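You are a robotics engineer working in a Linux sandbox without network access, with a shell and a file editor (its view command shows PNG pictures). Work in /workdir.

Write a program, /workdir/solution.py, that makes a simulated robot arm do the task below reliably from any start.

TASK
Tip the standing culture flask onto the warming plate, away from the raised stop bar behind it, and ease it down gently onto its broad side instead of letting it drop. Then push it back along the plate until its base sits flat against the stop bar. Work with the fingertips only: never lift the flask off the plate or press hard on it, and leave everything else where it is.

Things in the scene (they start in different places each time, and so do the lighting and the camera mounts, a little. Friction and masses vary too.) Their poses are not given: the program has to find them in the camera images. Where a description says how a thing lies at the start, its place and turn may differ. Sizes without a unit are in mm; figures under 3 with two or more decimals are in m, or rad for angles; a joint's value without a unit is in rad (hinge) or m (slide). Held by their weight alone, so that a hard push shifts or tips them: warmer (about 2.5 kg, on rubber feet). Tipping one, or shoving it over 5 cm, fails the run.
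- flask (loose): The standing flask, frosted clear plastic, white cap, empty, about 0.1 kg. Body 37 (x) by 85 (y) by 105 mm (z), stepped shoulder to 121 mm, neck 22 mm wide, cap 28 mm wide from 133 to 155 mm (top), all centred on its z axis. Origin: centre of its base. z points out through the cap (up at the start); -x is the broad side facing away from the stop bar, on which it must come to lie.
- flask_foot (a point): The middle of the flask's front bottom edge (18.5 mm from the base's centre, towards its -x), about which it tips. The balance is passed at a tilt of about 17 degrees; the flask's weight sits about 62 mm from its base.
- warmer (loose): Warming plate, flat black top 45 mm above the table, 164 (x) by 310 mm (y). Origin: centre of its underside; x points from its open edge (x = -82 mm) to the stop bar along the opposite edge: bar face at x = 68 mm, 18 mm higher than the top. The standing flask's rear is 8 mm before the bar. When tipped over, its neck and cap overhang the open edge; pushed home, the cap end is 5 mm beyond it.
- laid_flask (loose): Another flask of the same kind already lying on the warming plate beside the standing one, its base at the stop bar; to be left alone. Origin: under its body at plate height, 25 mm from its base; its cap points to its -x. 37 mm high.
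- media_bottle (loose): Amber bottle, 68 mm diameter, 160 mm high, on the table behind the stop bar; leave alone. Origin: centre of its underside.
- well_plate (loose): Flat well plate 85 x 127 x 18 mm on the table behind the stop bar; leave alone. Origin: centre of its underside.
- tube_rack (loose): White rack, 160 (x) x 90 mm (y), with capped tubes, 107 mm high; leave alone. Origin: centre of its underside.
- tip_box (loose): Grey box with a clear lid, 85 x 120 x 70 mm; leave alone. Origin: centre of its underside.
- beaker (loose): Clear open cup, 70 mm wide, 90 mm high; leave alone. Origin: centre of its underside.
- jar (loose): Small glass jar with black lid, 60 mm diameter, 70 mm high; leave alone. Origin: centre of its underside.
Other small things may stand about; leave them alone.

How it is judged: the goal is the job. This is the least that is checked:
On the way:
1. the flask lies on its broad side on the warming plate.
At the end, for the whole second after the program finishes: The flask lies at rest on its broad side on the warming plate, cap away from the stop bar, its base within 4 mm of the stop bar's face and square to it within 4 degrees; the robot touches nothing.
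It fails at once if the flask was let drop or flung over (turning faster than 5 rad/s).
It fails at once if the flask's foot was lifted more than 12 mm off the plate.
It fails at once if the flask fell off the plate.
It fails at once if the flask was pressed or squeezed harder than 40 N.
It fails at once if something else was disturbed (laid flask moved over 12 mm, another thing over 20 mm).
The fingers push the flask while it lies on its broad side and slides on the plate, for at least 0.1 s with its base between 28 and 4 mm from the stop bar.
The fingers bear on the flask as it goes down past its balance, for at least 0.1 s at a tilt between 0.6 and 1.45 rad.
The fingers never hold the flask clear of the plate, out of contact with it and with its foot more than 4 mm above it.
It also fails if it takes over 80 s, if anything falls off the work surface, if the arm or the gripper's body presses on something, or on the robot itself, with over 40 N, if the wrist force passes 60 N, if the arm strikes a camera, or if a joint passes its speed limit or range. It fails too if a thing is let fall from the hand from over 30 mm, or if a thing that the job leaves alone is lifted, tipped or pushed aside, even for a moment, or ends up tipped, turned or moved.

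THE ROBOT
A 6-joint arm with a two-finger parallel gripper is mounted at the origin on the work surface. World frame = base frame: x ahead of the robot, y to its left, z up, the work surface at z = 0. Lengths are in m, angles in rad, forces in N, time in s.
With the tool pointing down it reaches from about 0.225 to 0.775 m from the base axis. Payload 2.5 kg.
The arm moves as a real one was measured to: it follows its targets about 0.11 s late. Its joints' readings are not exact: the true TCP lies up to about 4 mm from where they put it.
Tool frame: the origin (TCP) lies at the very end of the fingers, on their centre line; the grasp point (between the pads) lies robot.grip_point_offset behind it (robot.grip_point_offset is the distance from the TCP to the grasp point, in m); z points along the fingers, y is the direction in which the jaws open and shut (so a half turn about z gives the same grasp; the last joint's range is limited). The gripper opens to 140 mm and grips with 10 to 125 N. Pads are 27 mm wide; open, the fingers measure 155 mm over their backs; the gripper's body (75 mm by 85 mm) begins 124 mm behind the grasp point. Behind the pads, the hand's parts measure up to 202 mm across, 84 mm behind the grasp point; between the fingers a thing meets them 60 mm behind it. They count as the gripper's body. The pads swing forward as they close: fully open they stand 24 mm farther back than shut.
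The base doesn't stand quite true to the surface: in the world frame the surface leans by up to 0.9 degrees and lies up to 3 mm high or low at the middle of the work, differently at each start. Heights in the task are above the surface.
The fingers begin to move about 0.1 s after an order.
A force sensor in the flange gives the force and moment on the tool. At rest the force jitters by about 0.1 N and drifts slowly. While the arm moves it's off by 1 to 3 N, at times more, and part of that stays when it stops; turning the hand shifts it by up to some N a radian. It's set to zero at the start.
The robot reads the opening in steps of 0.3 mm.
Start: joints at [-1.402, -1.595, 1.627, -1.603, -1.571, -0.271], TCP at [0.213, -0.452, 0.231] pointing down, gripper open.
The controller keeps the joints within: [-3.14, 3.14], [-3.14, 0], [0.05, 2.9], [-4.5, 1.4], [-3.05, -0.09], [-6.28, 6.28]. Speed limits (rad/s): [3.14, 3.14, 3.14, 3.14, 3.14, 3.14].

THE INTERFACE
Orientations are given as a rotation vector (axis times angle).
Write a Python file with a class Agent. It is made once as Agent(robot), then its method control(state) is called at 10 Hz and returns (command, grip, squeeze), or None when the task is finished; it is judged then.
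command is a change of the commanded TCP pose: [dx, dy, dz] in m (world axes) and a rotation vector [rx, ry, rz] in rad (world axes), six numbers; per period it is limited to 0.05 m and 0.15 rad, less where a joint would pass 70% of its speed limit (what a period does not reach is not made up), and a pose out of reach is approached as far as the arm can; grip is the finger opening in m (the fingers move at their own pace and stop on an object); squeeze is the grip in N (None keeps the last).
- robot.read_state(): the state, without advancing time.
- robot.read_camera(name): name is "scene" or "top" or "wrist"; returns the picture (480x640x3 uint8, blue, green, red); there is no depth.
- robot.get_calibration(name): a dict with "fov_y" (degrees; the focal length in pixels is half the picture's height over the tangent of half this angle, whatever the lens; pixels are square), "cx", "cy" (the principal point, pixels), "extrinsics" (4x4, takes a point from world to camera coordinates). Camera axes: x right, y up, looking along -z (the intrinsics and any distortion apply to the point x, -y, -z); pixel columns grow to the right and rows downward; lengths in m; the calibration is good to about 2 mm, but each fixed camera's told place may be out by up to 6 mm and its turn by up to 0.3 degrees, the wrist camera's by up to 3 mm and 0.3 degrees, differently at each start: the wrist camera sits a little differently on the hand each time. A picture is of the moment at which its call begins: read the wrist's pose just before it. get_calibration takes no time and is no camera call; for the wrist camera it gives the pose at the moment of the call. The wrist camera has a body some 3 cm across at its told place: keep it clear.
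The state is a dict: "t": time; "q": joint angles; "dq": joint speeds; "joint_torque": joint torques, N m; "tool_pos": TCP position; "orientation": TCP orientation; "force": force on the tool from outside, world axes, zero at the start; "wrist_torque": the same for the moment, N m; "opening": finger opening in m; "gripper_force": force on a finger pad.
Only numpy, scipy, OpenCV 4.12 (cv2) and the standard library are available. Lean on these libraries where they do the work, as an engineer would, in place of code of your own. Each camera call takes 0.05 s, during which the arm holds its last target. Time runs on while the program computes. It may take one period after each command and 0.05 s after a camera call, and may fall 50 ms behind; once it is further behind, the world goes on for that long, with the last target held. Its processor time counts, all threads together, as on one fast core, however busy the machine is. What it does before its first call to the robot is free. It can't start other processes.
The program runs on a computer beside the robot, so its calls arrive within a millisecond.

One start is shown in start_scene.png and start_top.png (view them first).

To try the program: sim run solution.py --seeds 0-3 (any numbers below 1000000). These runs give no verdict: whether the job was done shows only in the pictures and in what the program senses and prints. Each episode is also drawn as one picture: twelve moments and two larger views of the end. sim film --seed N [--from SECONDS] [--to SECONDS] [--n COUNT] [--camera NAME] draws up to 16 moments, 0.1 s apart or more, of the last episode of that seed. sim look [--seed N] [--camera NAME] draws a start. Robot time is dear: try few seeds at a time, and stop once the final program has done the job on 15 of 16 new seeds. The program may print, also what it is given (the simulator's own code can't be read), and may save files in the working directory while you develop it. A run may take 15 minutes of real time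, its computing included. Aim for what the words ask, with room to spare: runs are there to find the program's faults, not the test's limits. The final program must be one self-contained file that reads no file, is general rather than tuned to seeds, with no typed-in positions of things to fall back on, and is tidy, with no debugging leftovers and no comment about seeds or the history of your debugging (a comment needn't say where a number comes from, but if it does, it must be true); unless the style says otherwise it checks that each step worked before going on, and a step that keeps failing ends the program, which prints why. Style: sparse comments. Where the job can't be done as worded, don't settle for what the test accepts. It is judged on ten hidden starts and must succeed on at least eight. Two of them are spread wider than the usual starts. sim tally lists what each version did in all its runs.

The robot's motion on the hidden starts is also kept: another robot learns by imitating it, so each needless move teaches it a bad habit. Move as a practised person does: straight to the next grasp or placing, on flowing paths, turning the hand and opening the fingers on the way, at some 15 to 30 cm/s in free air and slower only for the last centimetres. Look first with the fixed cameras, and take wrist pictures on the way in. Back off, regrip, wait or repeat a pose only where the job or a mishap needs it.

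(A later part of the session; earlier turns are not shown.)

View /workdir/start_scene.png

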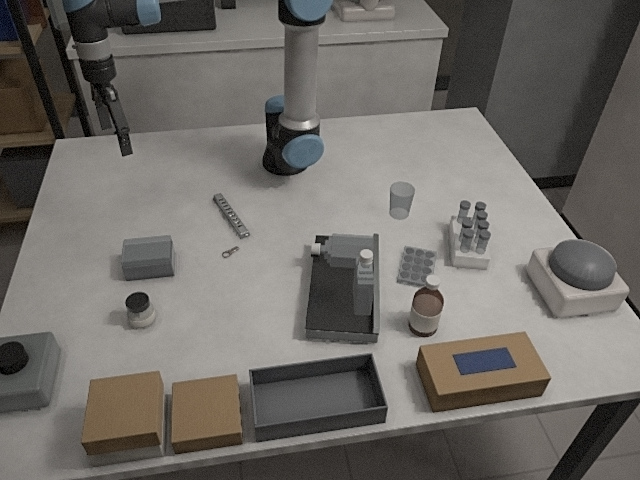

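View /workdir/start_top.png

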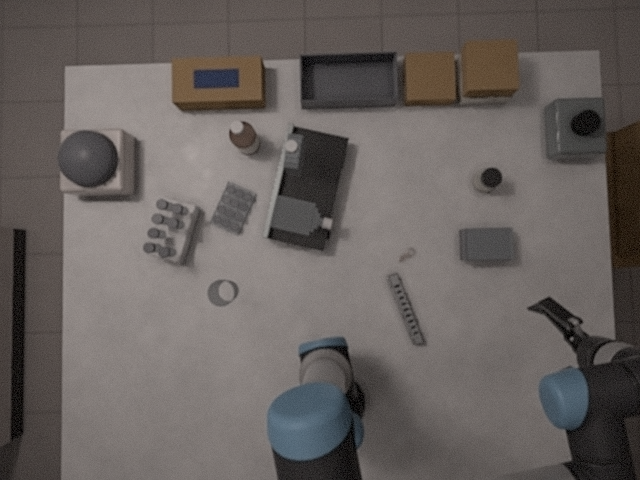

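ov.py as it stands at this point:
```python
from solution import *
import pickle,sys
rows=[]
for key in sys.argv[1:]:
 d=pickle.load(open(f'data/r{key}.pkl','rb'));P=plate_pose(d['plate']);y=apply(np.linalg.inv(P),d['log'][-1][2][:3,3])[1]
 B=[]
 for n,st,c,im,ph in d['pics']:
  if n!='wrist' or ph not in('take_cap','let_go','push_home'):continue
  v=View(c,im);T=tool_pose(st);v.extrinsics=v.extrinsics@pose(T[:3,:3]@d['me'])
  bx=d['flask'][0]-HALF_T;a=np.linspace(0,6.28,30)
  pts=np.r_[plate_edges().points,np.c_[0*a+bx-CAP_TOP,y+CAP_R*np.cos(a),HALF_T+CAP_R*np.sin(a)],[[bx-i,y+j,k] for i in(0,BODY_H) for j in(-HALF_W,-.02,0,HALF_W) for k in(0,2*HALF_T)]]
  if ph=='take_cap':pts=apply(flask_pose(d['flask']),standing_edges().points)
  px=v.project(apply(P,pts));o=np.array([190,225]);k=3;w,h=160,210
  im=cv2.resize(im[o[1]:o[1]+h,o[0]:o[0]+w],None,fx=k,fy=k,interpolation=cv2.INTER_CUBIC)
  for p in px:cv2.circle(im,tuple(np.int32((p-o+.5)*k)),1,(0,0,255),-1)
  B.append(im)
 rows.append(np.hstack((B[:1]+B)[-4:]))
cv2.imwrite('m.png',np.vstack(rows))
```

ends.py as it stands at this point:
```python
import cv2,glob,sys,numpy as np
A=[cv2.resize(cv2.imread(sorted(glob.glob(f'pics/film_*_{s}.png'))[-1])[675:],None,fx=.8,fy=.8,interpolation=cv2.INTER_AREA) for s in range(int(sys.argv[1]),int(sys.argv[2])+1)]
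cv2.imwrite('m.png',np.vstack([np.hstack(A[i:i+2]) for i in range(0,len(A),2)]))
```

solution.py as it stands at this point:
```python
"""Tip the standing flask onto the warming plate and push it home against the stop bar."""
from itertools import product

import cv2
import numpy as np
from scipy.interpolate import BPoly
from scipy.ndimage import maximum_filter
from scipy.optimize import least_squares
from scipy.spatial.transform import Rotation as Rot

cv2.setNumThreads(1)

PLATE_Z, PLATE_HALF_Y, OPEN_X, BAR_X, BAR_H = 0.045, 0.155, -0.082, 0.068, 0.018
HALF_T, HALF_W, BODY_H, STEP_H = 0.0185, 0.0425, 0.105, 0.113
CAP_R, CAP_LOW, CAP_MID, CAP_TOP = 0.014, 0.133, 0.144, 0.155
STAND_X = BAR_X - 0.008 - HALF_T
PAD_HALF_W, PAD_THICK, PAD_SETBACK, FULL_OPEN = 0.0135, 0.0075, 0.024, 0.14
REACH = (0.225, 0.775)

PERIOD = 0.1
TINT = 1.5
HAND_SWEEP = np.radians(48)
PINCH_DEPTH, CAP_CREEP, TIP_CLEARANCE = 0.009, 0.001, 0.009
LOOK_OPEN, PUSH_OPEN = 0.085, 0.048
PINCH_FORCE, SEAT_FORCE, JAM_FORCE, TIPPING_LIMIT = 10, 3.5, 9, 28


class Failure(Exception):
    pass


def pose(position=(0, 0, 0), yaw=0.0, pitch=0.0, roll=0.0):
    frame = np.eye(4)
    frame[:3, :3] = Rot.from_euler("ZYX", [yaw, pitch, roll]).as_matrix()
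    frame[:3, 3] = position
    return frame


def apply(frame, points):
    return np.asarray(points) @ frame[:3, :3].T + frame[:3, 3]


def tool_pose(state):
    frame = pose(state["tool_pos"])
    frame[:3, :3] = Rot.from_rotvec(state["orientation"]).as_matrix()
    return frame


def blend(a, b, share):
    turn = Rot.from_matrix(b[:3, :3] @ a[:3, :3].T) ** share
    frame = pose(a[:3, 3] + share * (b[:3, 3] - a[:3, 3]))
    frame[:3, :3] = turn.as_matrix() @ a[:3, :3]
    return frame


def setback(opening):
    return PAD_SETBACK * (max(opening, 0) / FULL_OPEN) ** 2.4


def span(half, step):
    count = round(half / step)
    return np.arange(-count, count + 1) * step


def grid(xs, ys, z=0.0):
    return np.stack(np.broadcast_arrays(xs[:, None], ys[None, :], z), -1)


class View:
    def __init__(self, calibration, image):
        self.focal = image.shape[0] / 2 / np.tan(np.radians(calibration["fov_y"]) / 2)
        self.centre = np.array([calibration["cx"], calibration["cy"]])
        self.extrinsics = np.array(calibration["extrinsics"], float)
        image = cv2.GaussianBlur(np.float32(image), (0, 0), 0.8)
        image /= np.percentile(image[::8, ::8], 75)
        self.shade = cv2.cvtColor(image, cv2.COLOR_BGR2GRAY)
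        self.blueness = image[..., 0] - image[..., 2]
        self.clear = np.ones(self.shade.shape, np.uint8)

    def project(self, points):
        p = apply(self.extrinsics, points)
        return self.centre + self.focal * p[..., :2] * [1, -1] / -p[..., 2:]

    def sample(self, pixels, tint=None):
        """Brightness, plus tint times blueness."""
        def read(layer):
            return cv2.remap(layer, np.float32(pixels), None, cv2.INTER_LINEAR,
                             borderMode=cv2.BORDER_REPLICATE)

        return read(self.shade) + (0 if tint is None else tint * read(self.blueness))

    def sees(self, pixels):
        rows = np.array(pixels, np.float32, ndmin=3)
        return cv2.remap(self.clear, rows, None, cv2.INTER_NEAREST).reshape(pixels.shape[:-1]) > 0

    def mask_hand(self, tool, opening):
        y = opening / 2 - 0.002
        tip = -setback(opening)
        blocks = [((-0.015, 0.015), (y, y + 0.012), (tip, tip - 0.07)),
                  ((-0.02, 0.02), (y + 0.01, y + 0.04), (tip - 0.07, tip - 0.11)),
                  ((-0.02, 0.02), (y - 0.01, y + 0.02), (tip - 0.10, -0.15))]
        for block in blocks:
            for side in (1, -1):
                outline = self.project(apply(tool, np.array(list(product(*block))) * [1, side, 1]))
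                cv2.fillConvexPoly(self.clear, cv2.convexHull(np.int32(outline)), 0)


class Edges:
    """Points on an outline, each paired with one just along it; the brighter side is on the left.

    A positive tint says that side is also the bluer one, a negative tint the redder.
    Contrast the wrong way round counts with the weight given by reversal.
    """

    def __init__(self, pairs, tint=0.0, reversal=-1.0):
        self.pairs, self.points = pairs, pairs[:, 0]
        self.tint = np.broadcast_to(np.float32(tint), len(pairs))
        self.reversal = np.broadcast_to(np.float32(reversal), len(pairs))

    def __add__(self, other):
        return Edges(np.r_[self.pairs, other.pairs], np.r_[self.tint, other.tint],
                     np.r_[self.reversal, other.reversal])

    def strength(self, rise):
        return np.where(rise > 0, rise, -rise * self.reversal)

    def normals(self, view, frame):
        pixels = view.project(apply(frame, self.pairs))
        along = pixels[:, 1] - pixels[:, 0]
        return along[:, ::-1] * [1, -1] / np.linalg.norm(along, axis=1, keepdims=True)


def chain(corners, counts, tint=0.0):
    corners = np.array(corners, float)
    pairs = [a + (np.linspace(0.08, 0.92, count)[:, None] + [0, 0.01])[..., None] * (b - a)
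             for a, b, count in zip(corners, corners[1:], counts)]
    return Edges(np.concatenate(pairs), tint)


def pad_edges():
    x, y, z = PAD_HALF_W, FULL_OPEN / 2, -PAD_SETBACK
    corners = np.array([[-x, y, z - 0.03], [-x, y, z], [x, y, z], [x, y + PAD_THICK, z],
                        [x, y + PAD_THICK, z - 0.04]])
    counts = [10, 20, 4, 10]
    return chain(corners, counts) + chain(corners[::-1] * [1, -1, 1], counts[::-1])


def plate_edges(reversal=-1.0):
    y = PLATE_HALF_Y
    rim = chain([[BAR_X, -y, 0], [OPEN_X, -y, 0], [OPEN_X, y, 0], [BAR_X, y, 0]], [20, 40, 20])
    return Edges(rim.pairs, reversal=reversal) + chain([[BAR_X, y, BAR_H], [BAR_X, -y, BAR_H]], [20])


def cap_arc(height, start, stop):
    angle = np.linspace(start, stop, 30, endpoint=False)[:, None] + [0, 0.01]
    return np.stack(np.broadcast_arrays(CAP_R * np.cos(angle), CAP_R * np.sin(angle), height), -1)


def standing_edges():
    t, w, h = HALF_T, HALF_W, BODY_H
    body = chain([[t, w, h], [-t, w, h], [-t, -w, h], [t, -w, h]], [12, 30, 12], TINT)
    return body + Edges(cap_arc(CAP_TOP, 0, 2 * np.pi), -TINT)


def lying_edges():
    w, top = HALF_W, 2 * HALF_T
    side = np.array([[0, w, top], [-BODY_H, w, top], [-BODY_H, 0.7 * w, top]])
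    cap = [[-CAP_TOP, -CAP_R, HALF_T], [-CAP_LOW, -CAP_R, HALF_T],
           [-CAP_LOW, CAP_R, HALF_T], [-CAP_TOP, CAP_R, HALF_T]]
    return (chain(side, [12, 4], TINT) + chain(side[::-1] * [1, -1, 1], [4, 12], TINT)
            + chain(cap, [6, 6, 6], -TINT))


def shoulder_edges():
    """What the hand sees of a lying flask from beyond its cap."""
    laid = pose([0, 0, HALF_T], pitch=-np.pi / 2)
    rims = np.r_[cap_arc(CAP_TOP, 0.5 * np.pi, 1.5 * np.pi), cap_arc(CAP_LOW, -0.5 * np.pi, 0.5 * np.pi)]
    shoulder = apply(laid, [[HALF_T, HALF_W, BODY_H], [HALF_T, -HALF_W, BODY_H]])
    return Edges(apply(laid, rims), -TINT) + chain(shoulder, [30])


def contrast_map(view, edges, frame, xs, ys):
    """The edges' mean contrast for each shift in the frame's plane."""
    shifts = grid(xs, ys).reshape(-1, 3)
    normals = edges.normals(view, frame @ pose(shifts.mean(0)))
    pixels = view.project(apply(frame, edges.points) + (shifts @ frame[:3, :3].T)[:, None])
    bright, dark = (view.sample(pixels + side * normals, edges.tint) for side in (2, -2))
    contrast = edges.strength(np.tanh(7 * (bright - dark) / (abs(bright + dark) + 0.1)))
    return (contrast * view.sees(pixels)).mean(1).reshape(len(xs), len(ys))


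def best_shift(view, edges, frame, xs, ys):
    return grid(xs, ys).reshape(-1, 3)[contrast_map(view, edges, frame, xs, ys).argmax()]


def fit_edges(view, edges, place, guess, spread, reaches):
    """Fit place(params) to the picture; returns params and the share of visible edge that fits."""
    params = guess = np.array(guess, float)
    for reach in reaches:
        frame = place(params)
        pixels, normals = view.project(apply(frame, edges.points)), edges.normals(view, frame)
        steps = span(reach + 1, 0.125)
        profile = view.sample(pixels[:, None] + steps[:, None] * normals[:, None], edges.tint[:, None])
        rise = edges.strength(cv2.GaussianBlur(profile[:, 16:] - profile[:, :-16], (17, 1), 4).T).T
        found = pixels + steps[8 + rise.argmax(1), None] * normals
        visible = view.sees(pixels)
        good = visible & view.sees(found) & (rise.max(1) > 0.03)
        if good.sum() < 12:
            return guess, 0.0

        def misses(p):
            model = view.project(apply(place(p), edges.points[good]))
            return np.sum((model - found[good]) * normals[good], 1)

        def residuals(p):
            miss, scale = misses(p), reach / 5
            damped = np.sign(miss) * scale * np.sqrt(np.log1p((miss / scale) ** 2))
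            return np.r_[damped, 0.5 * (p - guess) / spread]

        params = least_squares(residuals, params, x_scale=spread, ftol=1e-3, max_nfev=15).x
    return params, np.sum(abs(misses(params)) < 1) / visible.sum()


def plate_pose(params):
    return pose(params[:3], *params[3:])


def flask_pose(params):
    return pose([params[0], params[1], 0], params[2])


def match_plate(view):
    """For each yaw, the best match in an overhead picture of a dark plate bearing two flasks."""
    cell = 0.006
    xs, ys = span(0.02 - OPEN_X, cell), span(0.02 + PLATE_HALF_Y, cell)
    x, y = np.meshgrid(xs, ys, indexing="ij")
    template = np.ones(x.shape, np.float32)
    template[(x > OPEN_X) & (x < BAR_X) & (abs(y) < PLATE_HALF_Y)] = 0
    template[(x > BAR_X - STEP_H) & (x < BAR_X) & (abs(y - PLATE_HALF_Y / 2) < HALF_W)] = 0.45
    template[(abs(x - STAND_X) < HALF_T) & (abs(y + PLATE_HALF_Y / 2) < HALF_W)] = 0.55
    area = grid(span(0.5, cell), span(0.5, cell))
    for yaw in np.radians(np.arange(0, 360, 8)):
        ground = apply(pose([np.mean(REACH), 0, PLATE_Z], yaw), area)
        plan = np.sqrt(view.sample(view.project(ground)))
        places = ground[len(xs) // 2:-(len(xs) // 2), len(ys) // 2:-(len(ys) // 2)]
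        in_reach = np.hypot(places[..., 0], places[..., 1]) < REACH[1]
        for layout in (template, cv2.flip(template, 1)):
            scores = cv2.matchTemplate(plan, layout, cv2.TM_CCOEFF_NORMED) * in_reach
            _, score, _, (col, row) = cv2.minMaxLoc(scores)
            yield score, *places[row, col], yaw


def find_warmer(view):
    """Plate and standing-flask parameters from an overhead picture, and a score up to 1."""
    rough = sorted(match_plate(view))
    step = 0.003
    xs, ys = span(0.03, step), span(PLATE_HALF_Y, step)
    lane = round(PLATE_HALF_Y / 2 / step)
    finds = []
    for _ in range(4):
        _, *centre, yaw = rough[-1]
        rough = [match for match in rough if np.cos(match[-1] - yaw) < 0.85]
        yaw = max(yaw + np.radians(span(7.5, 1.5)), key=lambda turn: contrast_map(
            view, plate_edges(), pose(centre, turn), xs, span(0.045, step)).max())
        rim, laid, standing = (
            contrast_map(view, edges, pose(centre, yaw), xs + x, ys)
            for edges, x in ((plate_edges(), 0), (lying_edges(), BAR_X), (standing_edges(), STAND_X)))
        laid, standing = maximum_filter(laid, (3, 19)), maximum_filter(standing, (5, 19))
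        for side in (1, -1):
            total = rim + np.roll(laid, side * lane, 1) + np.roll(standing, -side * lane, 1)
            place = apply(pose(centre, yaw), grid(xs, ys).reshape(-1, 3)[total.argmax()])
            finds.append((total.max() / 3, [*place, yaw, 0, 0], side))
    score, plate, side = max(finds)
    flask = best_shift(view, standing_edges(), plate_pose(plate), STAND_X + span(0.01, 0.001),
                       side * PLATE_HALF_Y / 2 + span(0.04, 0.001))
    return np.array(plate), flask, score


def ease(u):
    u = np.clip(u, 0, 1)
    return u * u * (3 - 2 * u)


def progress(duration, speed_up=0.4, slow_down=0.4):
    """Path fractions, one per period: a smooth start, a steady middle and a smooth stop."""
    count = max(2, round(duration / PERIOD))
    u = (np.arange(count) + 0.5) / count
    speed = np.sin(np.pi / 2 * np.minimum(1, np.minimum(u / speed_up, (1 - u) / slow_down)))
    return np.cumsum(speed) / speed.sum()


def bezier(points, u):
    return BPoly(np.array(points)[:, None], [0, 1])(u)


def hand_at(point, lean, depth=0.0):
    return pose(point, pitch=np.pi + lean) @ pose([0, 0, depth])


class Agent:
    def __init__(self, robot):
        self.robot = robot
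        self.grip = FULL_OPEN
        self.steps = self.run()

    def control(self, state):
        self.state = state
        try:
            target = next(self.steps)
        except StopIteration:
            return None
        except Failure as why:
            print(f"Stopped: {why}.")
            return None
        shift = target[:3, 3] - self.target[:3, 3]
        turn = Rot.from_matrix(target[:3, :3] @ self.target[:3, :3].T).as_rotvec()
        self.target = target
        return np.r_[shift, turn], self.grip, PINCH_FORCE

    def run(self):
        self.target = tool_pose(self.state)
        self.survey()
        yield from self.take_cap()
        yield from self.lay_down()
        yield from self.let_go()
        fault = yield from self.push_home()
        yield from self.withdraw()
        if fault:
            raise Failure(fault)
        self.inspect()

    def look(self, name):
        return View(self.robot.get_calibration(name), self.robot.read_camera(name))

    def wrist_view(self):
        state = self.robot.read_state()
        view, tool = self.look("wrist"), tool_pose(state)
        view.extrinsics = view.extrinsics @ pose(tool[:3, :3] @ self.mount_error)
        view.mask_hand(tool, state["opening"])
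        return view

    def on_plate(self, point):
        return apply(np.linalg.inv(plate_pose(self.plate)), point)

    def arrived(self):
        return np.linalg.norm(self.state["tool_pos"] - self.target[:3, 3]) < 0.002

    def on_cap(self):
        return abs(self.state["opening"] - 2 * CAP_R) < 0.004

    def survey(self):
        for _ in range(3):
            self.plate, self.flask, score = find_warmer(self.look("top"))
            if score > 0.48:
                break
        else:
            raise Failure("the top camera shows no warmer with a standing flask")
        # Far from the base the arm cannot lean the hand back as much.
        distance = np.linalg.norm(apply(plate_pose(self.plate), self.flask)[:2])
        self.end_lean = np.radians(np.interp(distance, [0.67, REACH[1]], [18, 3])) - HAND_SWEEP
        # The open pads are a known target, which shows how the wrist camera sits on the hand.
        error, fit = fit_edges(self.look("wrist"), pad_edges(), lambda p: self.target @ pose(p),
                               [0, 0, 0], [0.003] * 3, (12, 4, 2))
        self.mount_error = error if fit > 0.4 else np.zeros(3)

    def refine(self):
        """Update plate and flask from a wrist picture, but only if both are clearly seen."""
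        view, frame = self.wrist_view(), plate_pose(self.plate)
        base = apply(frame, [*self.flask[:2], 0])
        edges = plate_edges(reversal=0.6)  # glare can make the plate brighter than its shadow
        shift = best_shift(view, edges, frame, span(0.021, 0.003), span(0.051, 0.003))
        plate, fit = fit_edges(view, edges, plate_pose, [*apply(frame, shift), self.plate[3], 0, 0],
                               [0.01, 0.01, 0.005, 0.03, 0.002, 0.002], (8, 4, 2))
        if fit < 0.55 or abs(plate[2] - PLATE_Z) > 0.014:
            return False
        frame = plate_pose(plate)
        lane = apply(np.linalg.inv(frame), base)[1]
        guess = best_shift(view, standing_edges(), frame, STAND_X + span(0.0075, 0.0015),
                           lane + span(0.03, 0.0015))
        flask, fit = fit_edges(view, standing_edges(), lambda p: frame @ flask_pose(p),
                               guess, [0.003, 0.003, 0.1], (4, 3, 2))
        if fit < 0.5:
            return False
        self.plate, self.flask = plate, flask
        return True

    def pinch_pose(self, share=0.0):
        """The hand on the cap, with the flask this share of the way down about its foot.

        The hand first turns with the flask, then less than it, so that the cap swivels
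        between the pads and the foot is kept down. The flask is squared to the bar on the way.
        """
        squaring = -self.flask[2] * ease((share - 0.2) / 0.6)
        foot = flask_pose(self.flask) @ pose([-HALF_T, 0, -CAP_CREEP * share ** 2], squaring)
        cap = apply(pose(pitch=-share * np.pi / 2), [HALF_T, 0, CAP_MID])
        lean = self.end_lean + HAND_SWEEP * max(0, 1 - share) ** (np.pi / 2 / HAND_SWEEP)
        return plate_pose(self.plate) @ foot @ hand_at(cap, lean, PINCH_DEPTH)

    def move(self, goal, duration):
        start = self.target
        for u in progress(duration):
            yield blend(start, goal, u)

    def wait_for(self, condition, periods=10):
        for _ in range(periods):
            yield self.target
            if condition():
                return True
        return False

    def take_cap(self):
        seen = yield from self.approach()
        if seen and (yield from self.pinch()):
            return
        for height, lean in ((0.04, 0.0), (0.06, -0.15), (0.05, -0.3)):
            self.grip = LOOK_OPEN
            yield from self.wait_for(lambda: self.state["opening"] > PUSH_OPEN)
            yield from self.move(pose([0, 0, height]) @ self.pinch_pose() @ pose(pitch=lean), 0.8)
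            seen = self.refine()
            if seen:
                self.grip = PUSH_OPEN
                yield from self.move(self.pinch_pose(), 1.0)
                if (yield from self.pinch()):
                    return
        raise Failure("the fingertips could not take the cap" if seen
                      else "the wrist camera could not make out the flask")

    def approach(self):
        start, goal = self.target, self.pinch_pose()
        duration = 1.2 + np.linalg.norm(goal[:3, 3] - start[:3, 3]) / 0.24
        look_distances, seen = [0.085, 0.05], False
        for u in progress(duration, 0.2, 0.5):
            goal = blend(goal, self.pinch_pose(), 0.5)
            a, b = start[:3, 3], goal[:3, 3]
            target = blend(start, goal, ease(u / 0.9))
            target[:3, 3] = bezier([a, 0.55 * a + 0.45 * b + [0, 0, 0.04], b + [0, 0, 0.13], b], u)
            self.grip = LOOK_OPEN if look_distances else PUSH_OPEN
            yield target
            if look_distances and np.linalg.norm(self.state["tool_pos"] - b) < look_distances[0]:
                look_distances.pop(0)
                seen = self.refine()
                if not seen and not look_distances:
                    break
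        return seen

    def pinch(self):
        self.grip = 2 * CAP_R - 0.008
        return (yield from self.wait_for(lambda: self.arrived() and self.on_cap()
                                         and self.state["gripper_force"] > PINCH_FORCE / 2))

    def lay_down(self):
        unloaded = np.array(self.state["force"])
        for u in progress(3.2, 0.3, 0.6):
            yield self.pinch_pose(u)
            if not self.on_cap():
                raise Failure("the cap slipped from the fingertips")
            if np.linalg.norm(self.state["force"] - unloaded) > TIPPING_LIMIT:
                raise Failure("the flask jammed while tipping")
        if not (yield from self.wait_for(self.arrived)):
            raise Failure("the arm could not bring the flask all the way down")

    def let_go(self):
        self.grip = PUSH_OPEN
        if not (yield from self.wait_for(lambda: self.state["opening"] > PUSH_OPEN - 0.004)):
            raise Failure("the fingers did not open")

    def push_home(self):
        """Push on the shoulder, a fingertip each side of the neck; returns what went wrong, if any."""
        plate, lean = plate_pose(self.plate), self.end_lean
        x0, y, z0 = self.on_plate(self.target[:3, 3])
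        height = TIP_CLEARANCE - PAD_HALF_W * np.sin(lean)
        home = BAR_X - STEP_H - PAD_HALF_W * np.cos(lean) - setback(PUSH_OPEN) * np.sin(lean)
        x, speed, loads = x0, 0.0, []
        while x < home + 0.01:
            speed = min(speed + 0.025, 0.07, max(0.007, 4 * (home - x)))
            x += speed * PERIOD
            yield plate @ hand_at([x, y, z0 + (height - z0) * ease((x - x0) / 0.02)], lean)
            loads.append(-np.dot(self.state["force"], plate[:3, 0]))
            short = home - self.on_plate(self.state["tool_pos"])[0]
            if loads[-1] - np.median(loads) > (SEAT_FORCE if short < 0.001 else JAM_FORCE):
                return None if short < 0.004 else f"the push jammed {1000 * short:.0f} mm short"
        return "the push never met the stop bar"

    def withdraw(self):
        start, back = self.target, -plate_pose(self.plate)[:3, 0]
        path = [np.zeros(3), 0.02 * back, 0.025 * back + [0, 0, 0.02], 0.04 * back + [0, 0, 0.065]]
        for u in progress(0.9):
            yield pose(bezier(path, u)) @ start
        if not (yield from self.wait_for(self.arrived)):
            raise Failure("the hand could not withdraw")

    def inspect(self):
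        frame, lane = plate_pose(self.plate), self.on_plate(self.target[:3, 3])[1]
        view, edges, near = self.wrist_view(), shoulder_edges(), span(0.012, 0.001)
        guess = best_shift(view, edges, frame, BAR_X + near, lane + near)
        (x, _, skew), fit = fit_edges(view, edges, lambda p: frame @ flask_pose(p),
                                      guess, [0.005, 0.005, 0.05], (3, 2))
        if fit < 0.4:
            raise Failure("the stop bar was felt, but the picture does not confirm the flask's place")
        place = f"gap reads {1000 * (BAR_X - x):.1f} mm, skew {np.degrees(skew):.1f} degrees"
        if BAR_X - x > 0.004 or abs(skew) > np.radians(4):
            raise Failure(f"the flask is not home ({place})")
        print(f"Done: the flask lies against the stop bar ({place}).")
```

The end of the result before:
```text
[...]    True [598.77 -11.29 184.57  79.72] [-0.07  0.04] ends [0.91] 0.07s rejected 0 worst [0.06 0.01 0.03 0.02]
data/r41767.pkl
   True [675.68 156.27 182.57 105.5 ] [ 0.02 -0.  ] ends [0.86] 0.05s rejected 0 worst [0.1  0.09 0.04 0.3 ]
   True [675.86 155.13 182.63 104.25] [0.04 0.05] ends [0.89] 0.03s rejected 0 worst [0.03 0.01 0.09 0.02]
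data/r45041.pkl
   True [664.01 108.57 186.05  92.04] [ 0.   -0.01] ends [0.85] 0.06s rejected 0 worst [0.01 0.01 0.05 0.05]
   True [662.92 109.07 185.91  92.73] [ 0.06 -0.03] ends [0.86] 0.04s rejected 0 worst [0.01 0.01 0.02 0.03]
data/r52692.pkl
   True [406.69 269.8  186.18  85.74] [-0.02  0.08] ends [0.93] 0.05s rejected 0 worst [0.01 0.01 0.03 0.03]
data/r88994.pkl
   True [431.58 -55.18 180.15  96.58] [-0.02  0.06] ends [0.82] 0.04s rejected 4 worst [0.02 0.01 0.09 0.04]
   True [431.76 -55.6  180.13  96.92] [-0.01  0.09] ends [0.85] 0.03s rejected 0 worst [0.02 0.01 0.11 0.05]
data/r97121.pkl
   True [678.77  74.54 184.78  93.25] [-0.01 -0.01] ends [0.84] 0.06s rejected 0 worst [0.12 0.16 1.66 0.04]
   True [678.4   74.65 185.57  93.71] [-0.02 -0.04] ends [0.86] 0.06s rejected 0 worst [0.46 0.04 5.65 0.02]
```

```bash
cd /workdir; (cat solution.py; echo EXTRA=1; cat wrap.py) > dev.py; (sim run dev.py --seeds 2014; sim run dev.py --seeds 2008) | tee o1 | grep -v drawn; python3 ov.py $(awk '/key/{print $2}' o1)
```

View /workdir/m.png

```text
seed 2014: ran (13.21 s, 0.56 s of it while the program computed)
  peaks (forces smoothed over 0.04 s; joint_speed as a share of its limit): {'wrist_N': 8.57, 'joint_speed': 0.31}
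  printed:
    Done: the flask lies against the stop bar (gap reads -0.9 mm, skew -0.6 degrees).
    key 97121
1 run
seed 2008: ran (12.92 s, 0.97 s of it while the program computed)
  peaks (forces smoothed over 0.04 s; joint_speed as a share of its limit): {'wrist_N': 6.79, 'joint_speed': 0.41}
  printed:
    Done: the flask lies against the stop bar (gap reads -6.7 mm, skew 0.9 degrees).
    key 72715
1 run
```

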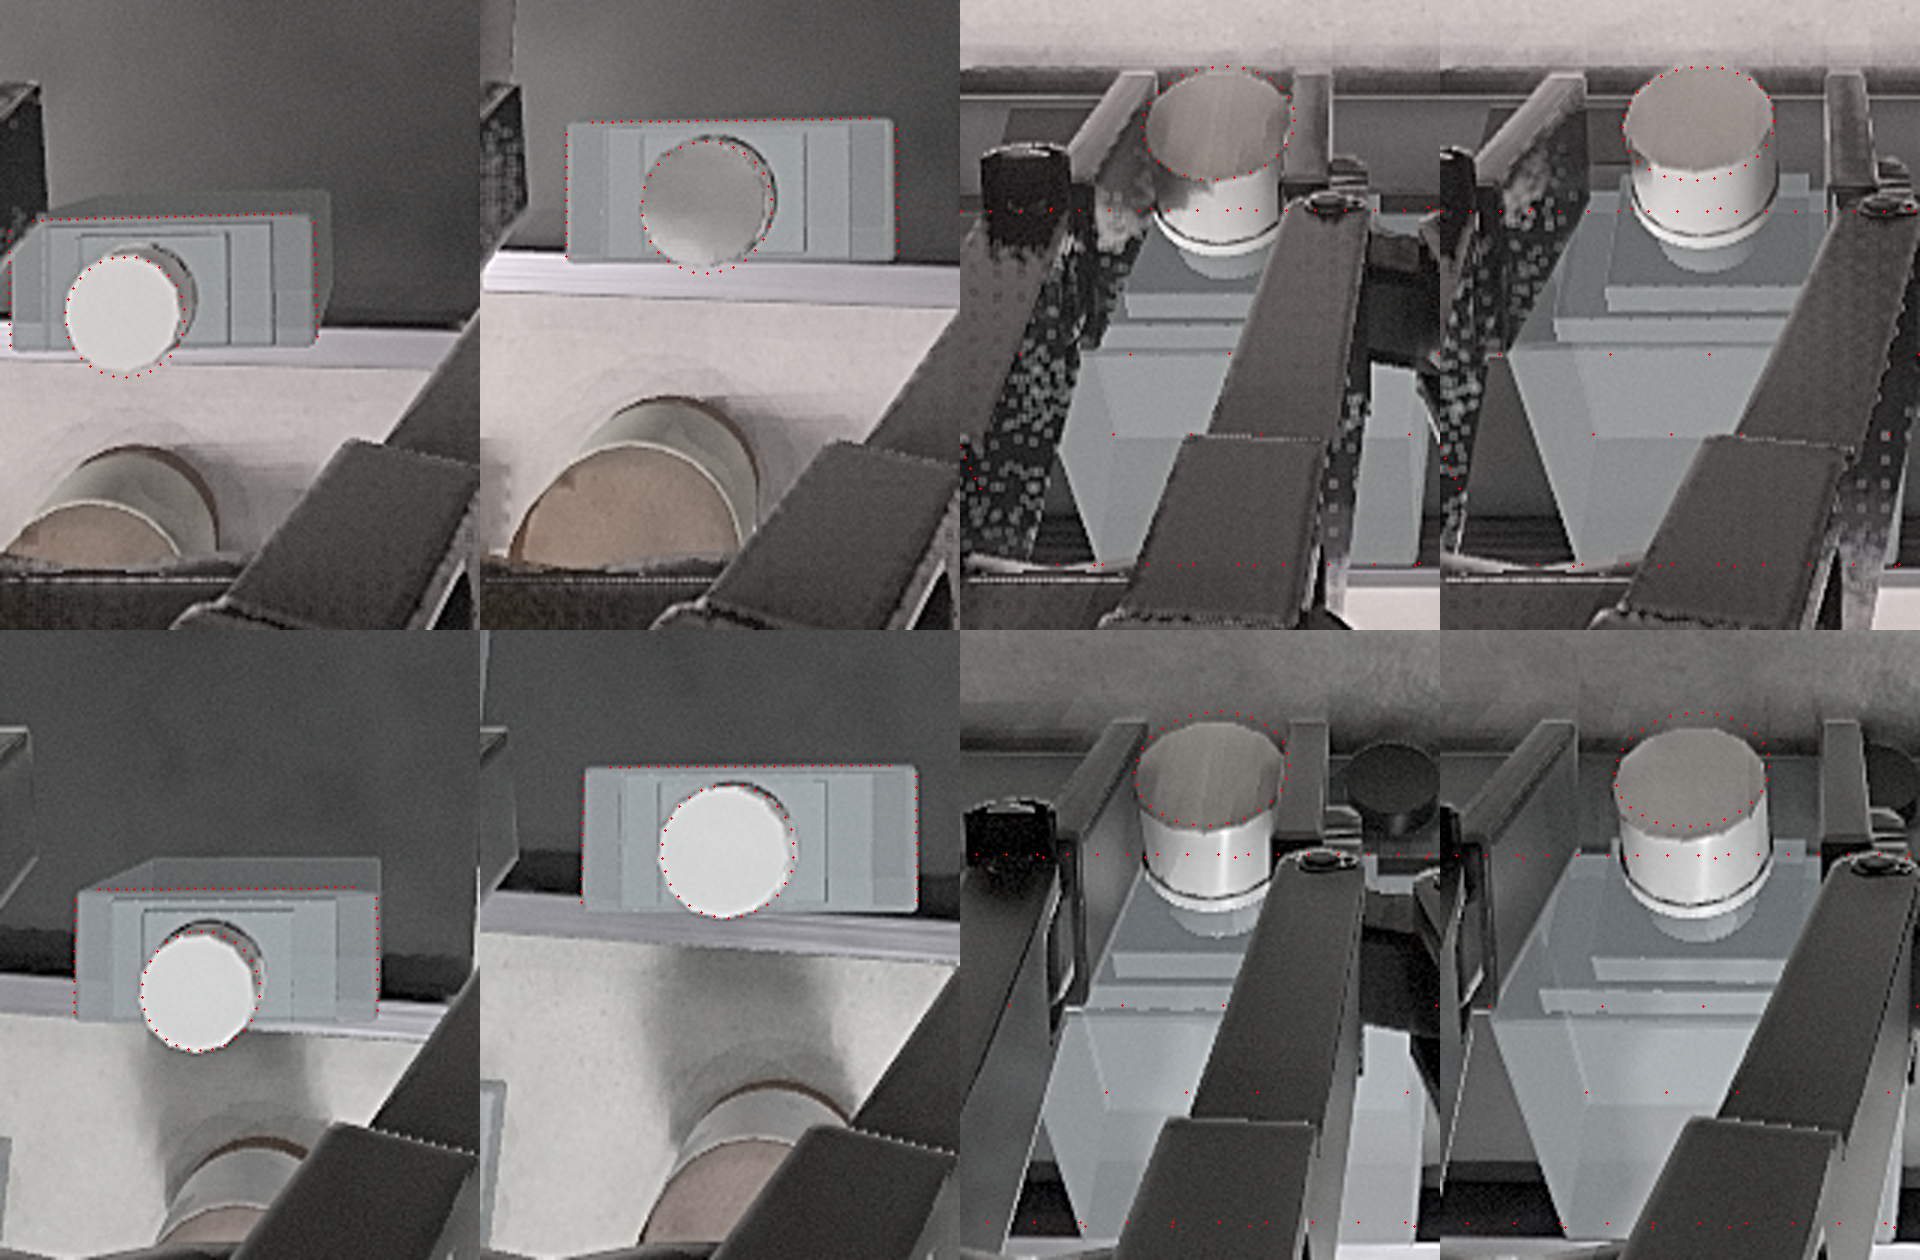

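```bash
cd /workdir; export OMP_NUM_THREADS=1; python3 t4.py 0.002 0 | grep -A3 -E "72715|97121"; echo; python3 t4.py 0.007 15
```

```text
data/r72715.pkl
   True [471.03  -4.19 179.26  80.21] [-0.01  0.02] ends [0.84] 0.07s rejected 0 worst 
   True [471.16  -4.92 179.55  80.21] [-0.03  0.05] ends [0.82] 0.07s rejected 0 worst 
Done: the flask lies against the stop bar (gap reads -6.7 mm, skew 1.8 degrees).
--
data/r97121.pkl
   True [678.79  74.56 184.8   93.25] [-0.01 -0.01] ends [0.84] 0.05s rejected 0 worst 
   True [677.63  74.73 185.03  93.73] [ 0.   -0.03] ends [0.86] 0.05s rejected 0 worst 
Done: the flask lies against the stop bar (gap reads -1.1 mm, skew -0.1 degrees).

data/r17518.pkl
   True [430.8   57.11 184.88  83.65] [-0.03  0.31] ends [0.83] 0.06s rejected 0 worst [0.02 0.01 0.09 0.07]
   True [430.71  56.99 185.21  83.79] [0.11 0.5 ] ends [0.86] 0.07s rejected 0 worst [0.03 0.02 0.34 0.01]
Done: the flask lies against the stop bar (gap reads -1.5 mm, skew 0.6 degrees).
data/r2052.pkl
   True [661.53 -48.17 181.92 100.84] [-0.41  0.16] ends [0.88] 0.06s rejected 0 worst [0.02 0.04 0.09 0.02]
   True [660.79 -48.58 182.14 100.88] [-0.45  0.11] ends [0.85] 0.08s rejected 0 worst [0.26 0.08 0.07 0.03]
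Done: the flask lies against the stop bar (gap reads -1.6 mm, skew 0.9 degrees).
data/r24339.pkl
   True [598.47 -11.36 184.24  79.44] [-0.13  0.02] ends [0.86] 0.07s rejected 0 worst [0.05 0.03 0.11 0.04]
   True [598.79 -11.44 184.46  79.71] [-0.35  0.23] ends [0.91] 0.07s rejected 0 worst [0.04 0.02 0.09 0.01]
Done: the flask lies against the stop bar (gap reads -0.5 mm, skew 0.2 degrees).
data/r41767.pkl
   True [675.79 156.05 182.37 105.08] [ 0.18 -0.05] ends [0.86] 0.07s rejected 0 worst [0.15 0.08 0.05 0.35]
   True [675.96 155.32 181.39 104.23] [0.33 0.5 ] ends [0.89] 0.06s rejected 0 worst [0.04 0.02 0.14 0.03]
Done: the flask lies against the stop bar (gap reads -1.9 mm, skew 0.6 degrees).
data/r45041.pkl
   True [663.98 108.57 186.14  92.05] [ 0.02 -0.06] ends [0.85] 0.06s rejected 0 worst [0.02 0.01 0.09 0.02]
   True [662.83 109.29 185.85  92.75] [ 0.4  -0.19] ends [0.87] 0.07s rejected 0 worst [0.12 0.02 0.07 0.03]
Done: the flask lies against the stop bar (gap reads -0.2 mm, skew -0.4 degrees).
data/r52692.pkl
   True [406.56 269.75 187.19  85.69] [-0.2   0.36] ends [0.93] 0.05s rejected 0 worst [0.04 0.01 0.08 0.02]
Done: the flask lies against the stop bar (gap reads -2.2 mm, skew 1.0 degrees).
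data/r72715.pkl
   True [471.11  -4.43 180.49  80.22] [-0.04  0.39] ends [0.82] 0.09s rejected 0 worst [0.04 0.02 0.18 0.03]
   True [471.4   -4.97 181.14  80.21] [-0.04  0.56] ends [0.84] 0.04s rejected 0 worst [0.02 0.04 0.54 0.05]
Done: the flask lies against the stop bar (gap reads -4.9 mm, skew 1.6 degrees).
data/r88994.pkl
   True [431.71 -55.38 181.68  96.63] [-0.16  0.52] ends [0.84] 0.06s rejected 2 worst [0.05 0.02 0.08 0.02]
   True [431.95 -55.7  181.79  96.9 ] [-0.2   0.66] ends [0.87] 0.05s rejected 0 worst [0.04 0.03 0.25 0.03]
Done: the flask lies against the stop bar (gap reads -2.8 mm, skew 1.2 degrees).
data/r97121.pkl
   True [678.71  74.5  185.03  93.25] [-0.08 -0.14] ends [0.84] 0.07s rejected 0 worst [0.1  0.29 1.94 0.03]
   True [677.42  74.77 185.27  93.75] [ 0.05 -0.2 ] ends [0.86] 0.06s rejected 0 worst [0.6  0.35 3.82 0.04]
Done: the flask lies against the stop bar (gap reads -0.6 mm, skew -0.4 degrees).
```

```bash
cd /workdir; sed -i 's/0.03, 0.002, 0.002\]/0.03, 0.007, 0.007]/; s/= 0.009, 0.001, 0.009/= 0.009, 0.0015, 0.009/' solution.py; sim run solution.py --seeds 3000-3007 | grep -v -E "drawn|printed" | sed 's/  peaks.*: {/{/' | paste - - -; python3 ends.py 3000 3007
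```

View /workdir/m.png

```text
seed 3000: ran (12.56 s, 0.61 s of it while the program computed)	{'wrist_N': 6.76, 'joint_speed': 0.32}	    Done: the flask lies against the stop bar (gap reads -2.0 mm, skew 0.3 degrees).
seed 3001: ran (12.13 s, 0.68 s of it while the program computed)	{'wrist_N': 8.79, 'joint_speed': 0.32}	    Done: the flask lies against the stop bar (gap reads -1.4 mm, skew 1.5 degrees).
seed 3002: ran (12.65 s, 0.6 s of it while the program computed)	{'wrist_N': 7.58, 'joint_speed': 0.37}	    Done: the flask lies against the stop bar (gap reads 0.4 mm, skew 1.0 degrees).
seed 3003: ran (12.07 s, 0.72 s of it while the program computed)	{'wrist_N': 6.2, 'joint_speed': 0.34}	    Done: the flask lies against the stop bar (gap reads -2.4 mm, skew 0.3 degrees).
seed 3004: ran (13.18 s, 0.53 s of it while the program computed)	{'wrist_N': 6.22, 'joint_speed': 0.37}	    Done: the flask lies against the stop bar (gap reads -2.2 mm, skew 0.0 degrees).
seed 3005: ran (12.62 s, 0.57 s of it while the program computed)	{'wrist_N': 7.24, 'joint_speed': 0.29}	    Done: the flask lies against the stop bar (gap reads 0.8 mm, skew -1.2 degrees).
seed 3006: ran (12.22 s, 0.67 s of it while the program computed)	{'wrist_N': 6.77, 'joint_speed': 0.36}	    Done: the flask lies against the stop bar (gap reads 0.8 mm, skew -0.1 degrees).
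seed 3007: ran (13.36 s, 0.71 s of it while the program computed)	{'wrist_N': 6.37, 'joint_speed': 0.31}	    Done: the flask lies against the stop bar (gap reads -2.3 mm, skew -0.8 degrees).
8 run
```

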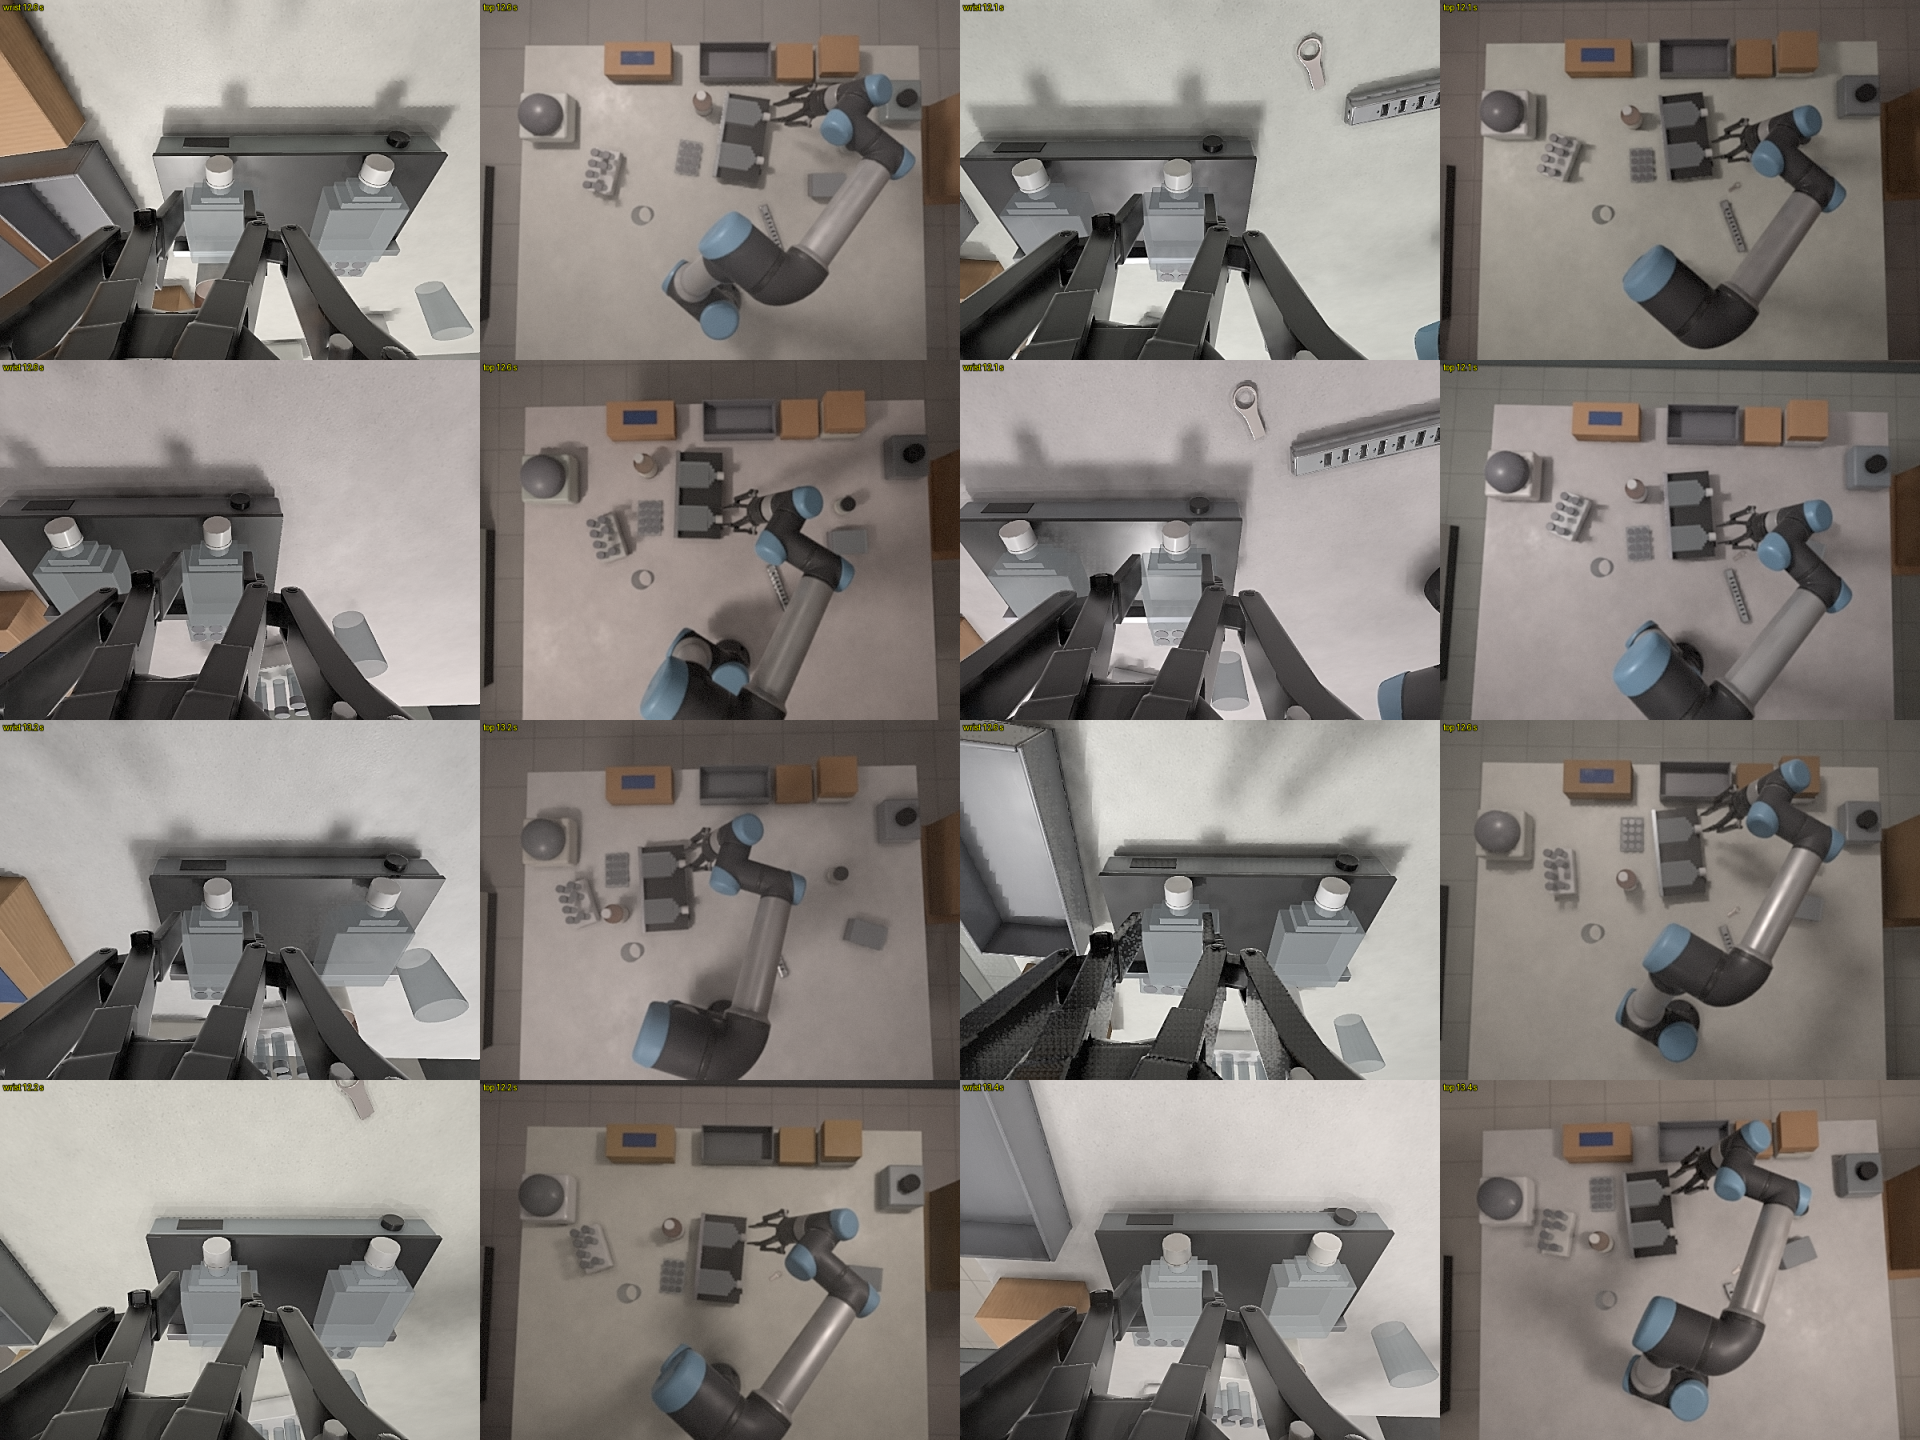

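```bash
cd /workdir; sim run solution.py --seeds 3008-3015 | grep -v -E "drawn|printed" | sed 's/  peaks.*: {/{/' | paste - - -; python3 ends.py 3008 3015; sim tally | tail -1; grep -n -E "print|open\(|seed" solution.py
```

View /workdir/m.png

```text
seed 3008: ran (12.42 s, 0.57 s of it while the program computed)	{'wrist_N': 6.26, 'joint_speed': 0.36}	    Done: the flask lies against the stop bar (gap reads -3.6 mm, skew -0.2 degrees).
seed 3009: ran (12.54 s, 0.69 s of it while the program computed)	{'wrist_N': 8.58, 'joint_speed': 0.38}	    Done: the flask lies against the stop bar (gap reads -0.6 mm, skew -0.9 degrees).
seed 3010: ran (12.04 s, 0.59 s of it while the program computed)	{'wrist_N': 6.68, 'joint_speed': 0.38}	    Done: the flask lies against the stop bar (gap reads 0.1 mm, skew -0.6 degrees).
seed 3011: ran (12.46 s, 0.51 s of it while the program computed)	{'wrist_N': 4.85, 'joint_speed': 0.38}	    Done: the flask lies against the stop bar (gap reads -1.8 mm, skew -0.2 degrees).
seed 3012: ran (12.44 s, 0.59 s of it while the program computed)	{'wrist_N': 8.27, 'joint_speed': 0.38}	    Done: the flask lies against the stop bar (gap reads -2.7 mm, skew 0.3 degrees).
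seed 3013: ran (12.45 s, 0.7 s of it while the program computed)	{'wrist_N': 6.19, 'joint_speed': 0.38}	    Done: the flask lies against the stop bar (gap reads -4.3 mm, skew -1.3 degrees).
seed 3014: ran (11.6 s, 0.55 s of it while the program computed)	{'wrist_N': 6.87, 'joint_speed': 0.24}	    Done: the flask lies against the stop bar (gap reads -2.8 mm, skew 0.2 degrees).
seed 3015: ran (11.92 s, 0.67 s of it while the program computed)	{'wrist_N': 7.83, 'joint_speed': 0.34}	    Done: the flask lies against the stop bar (gap reads -1.3 mm, skew 0.5 degrees).
8 run		
version 13, solution.py as it stands: 16 runs, on seeds 3000-3015; peak wrist force 9 N, highest fall 0 mm, largest shift of a thing to be left alone 0 mm
313:            print(f"Stopped: {why}.")
503:        print(f"Done: the flask lies against the stop bar ({place}).")
```

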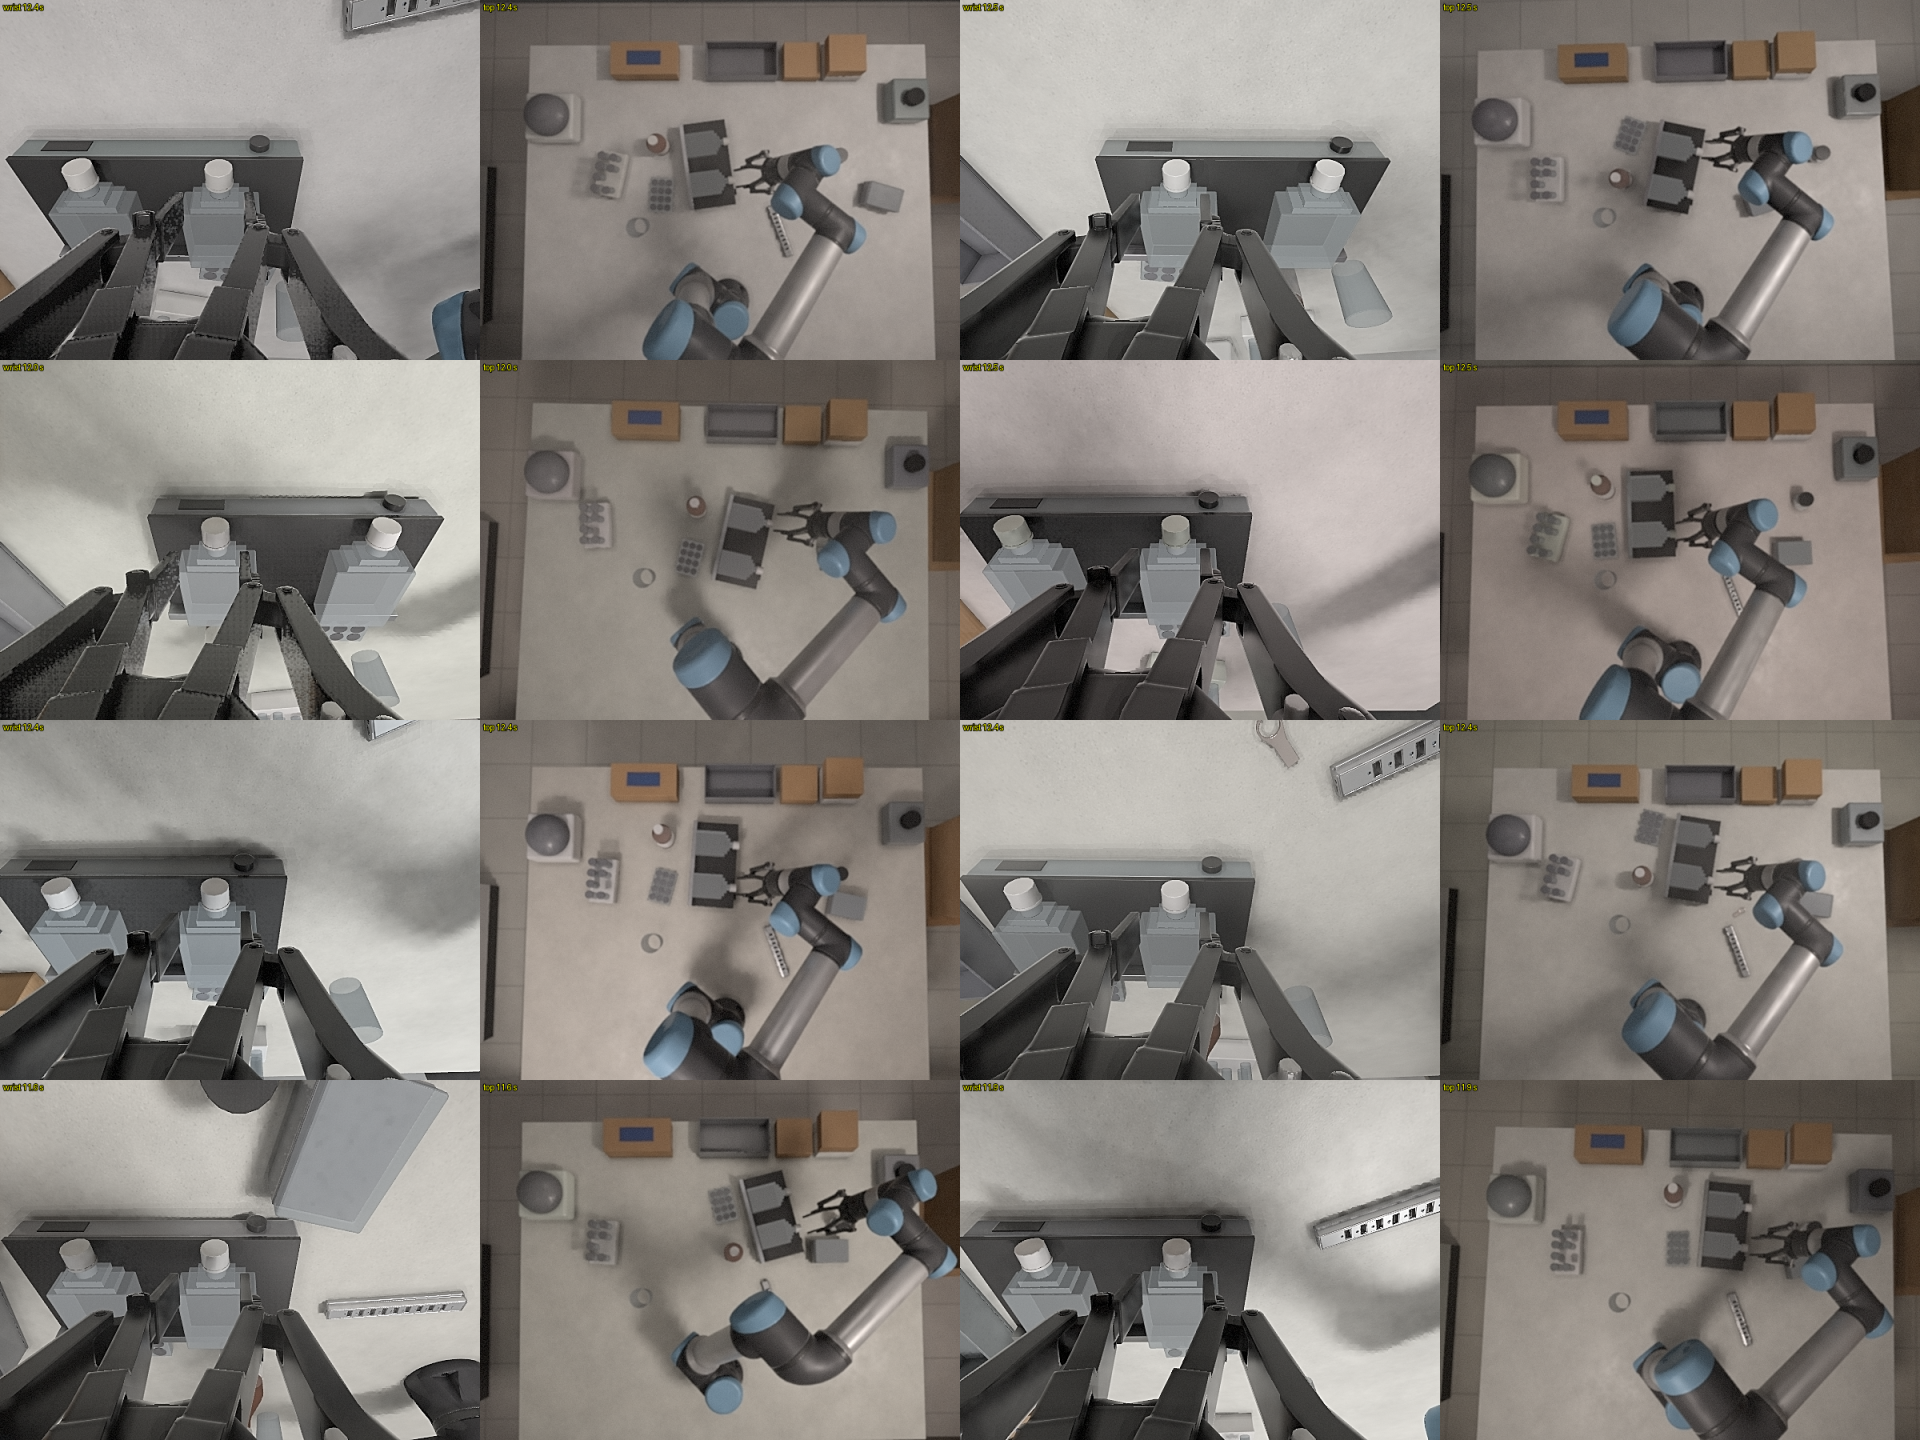

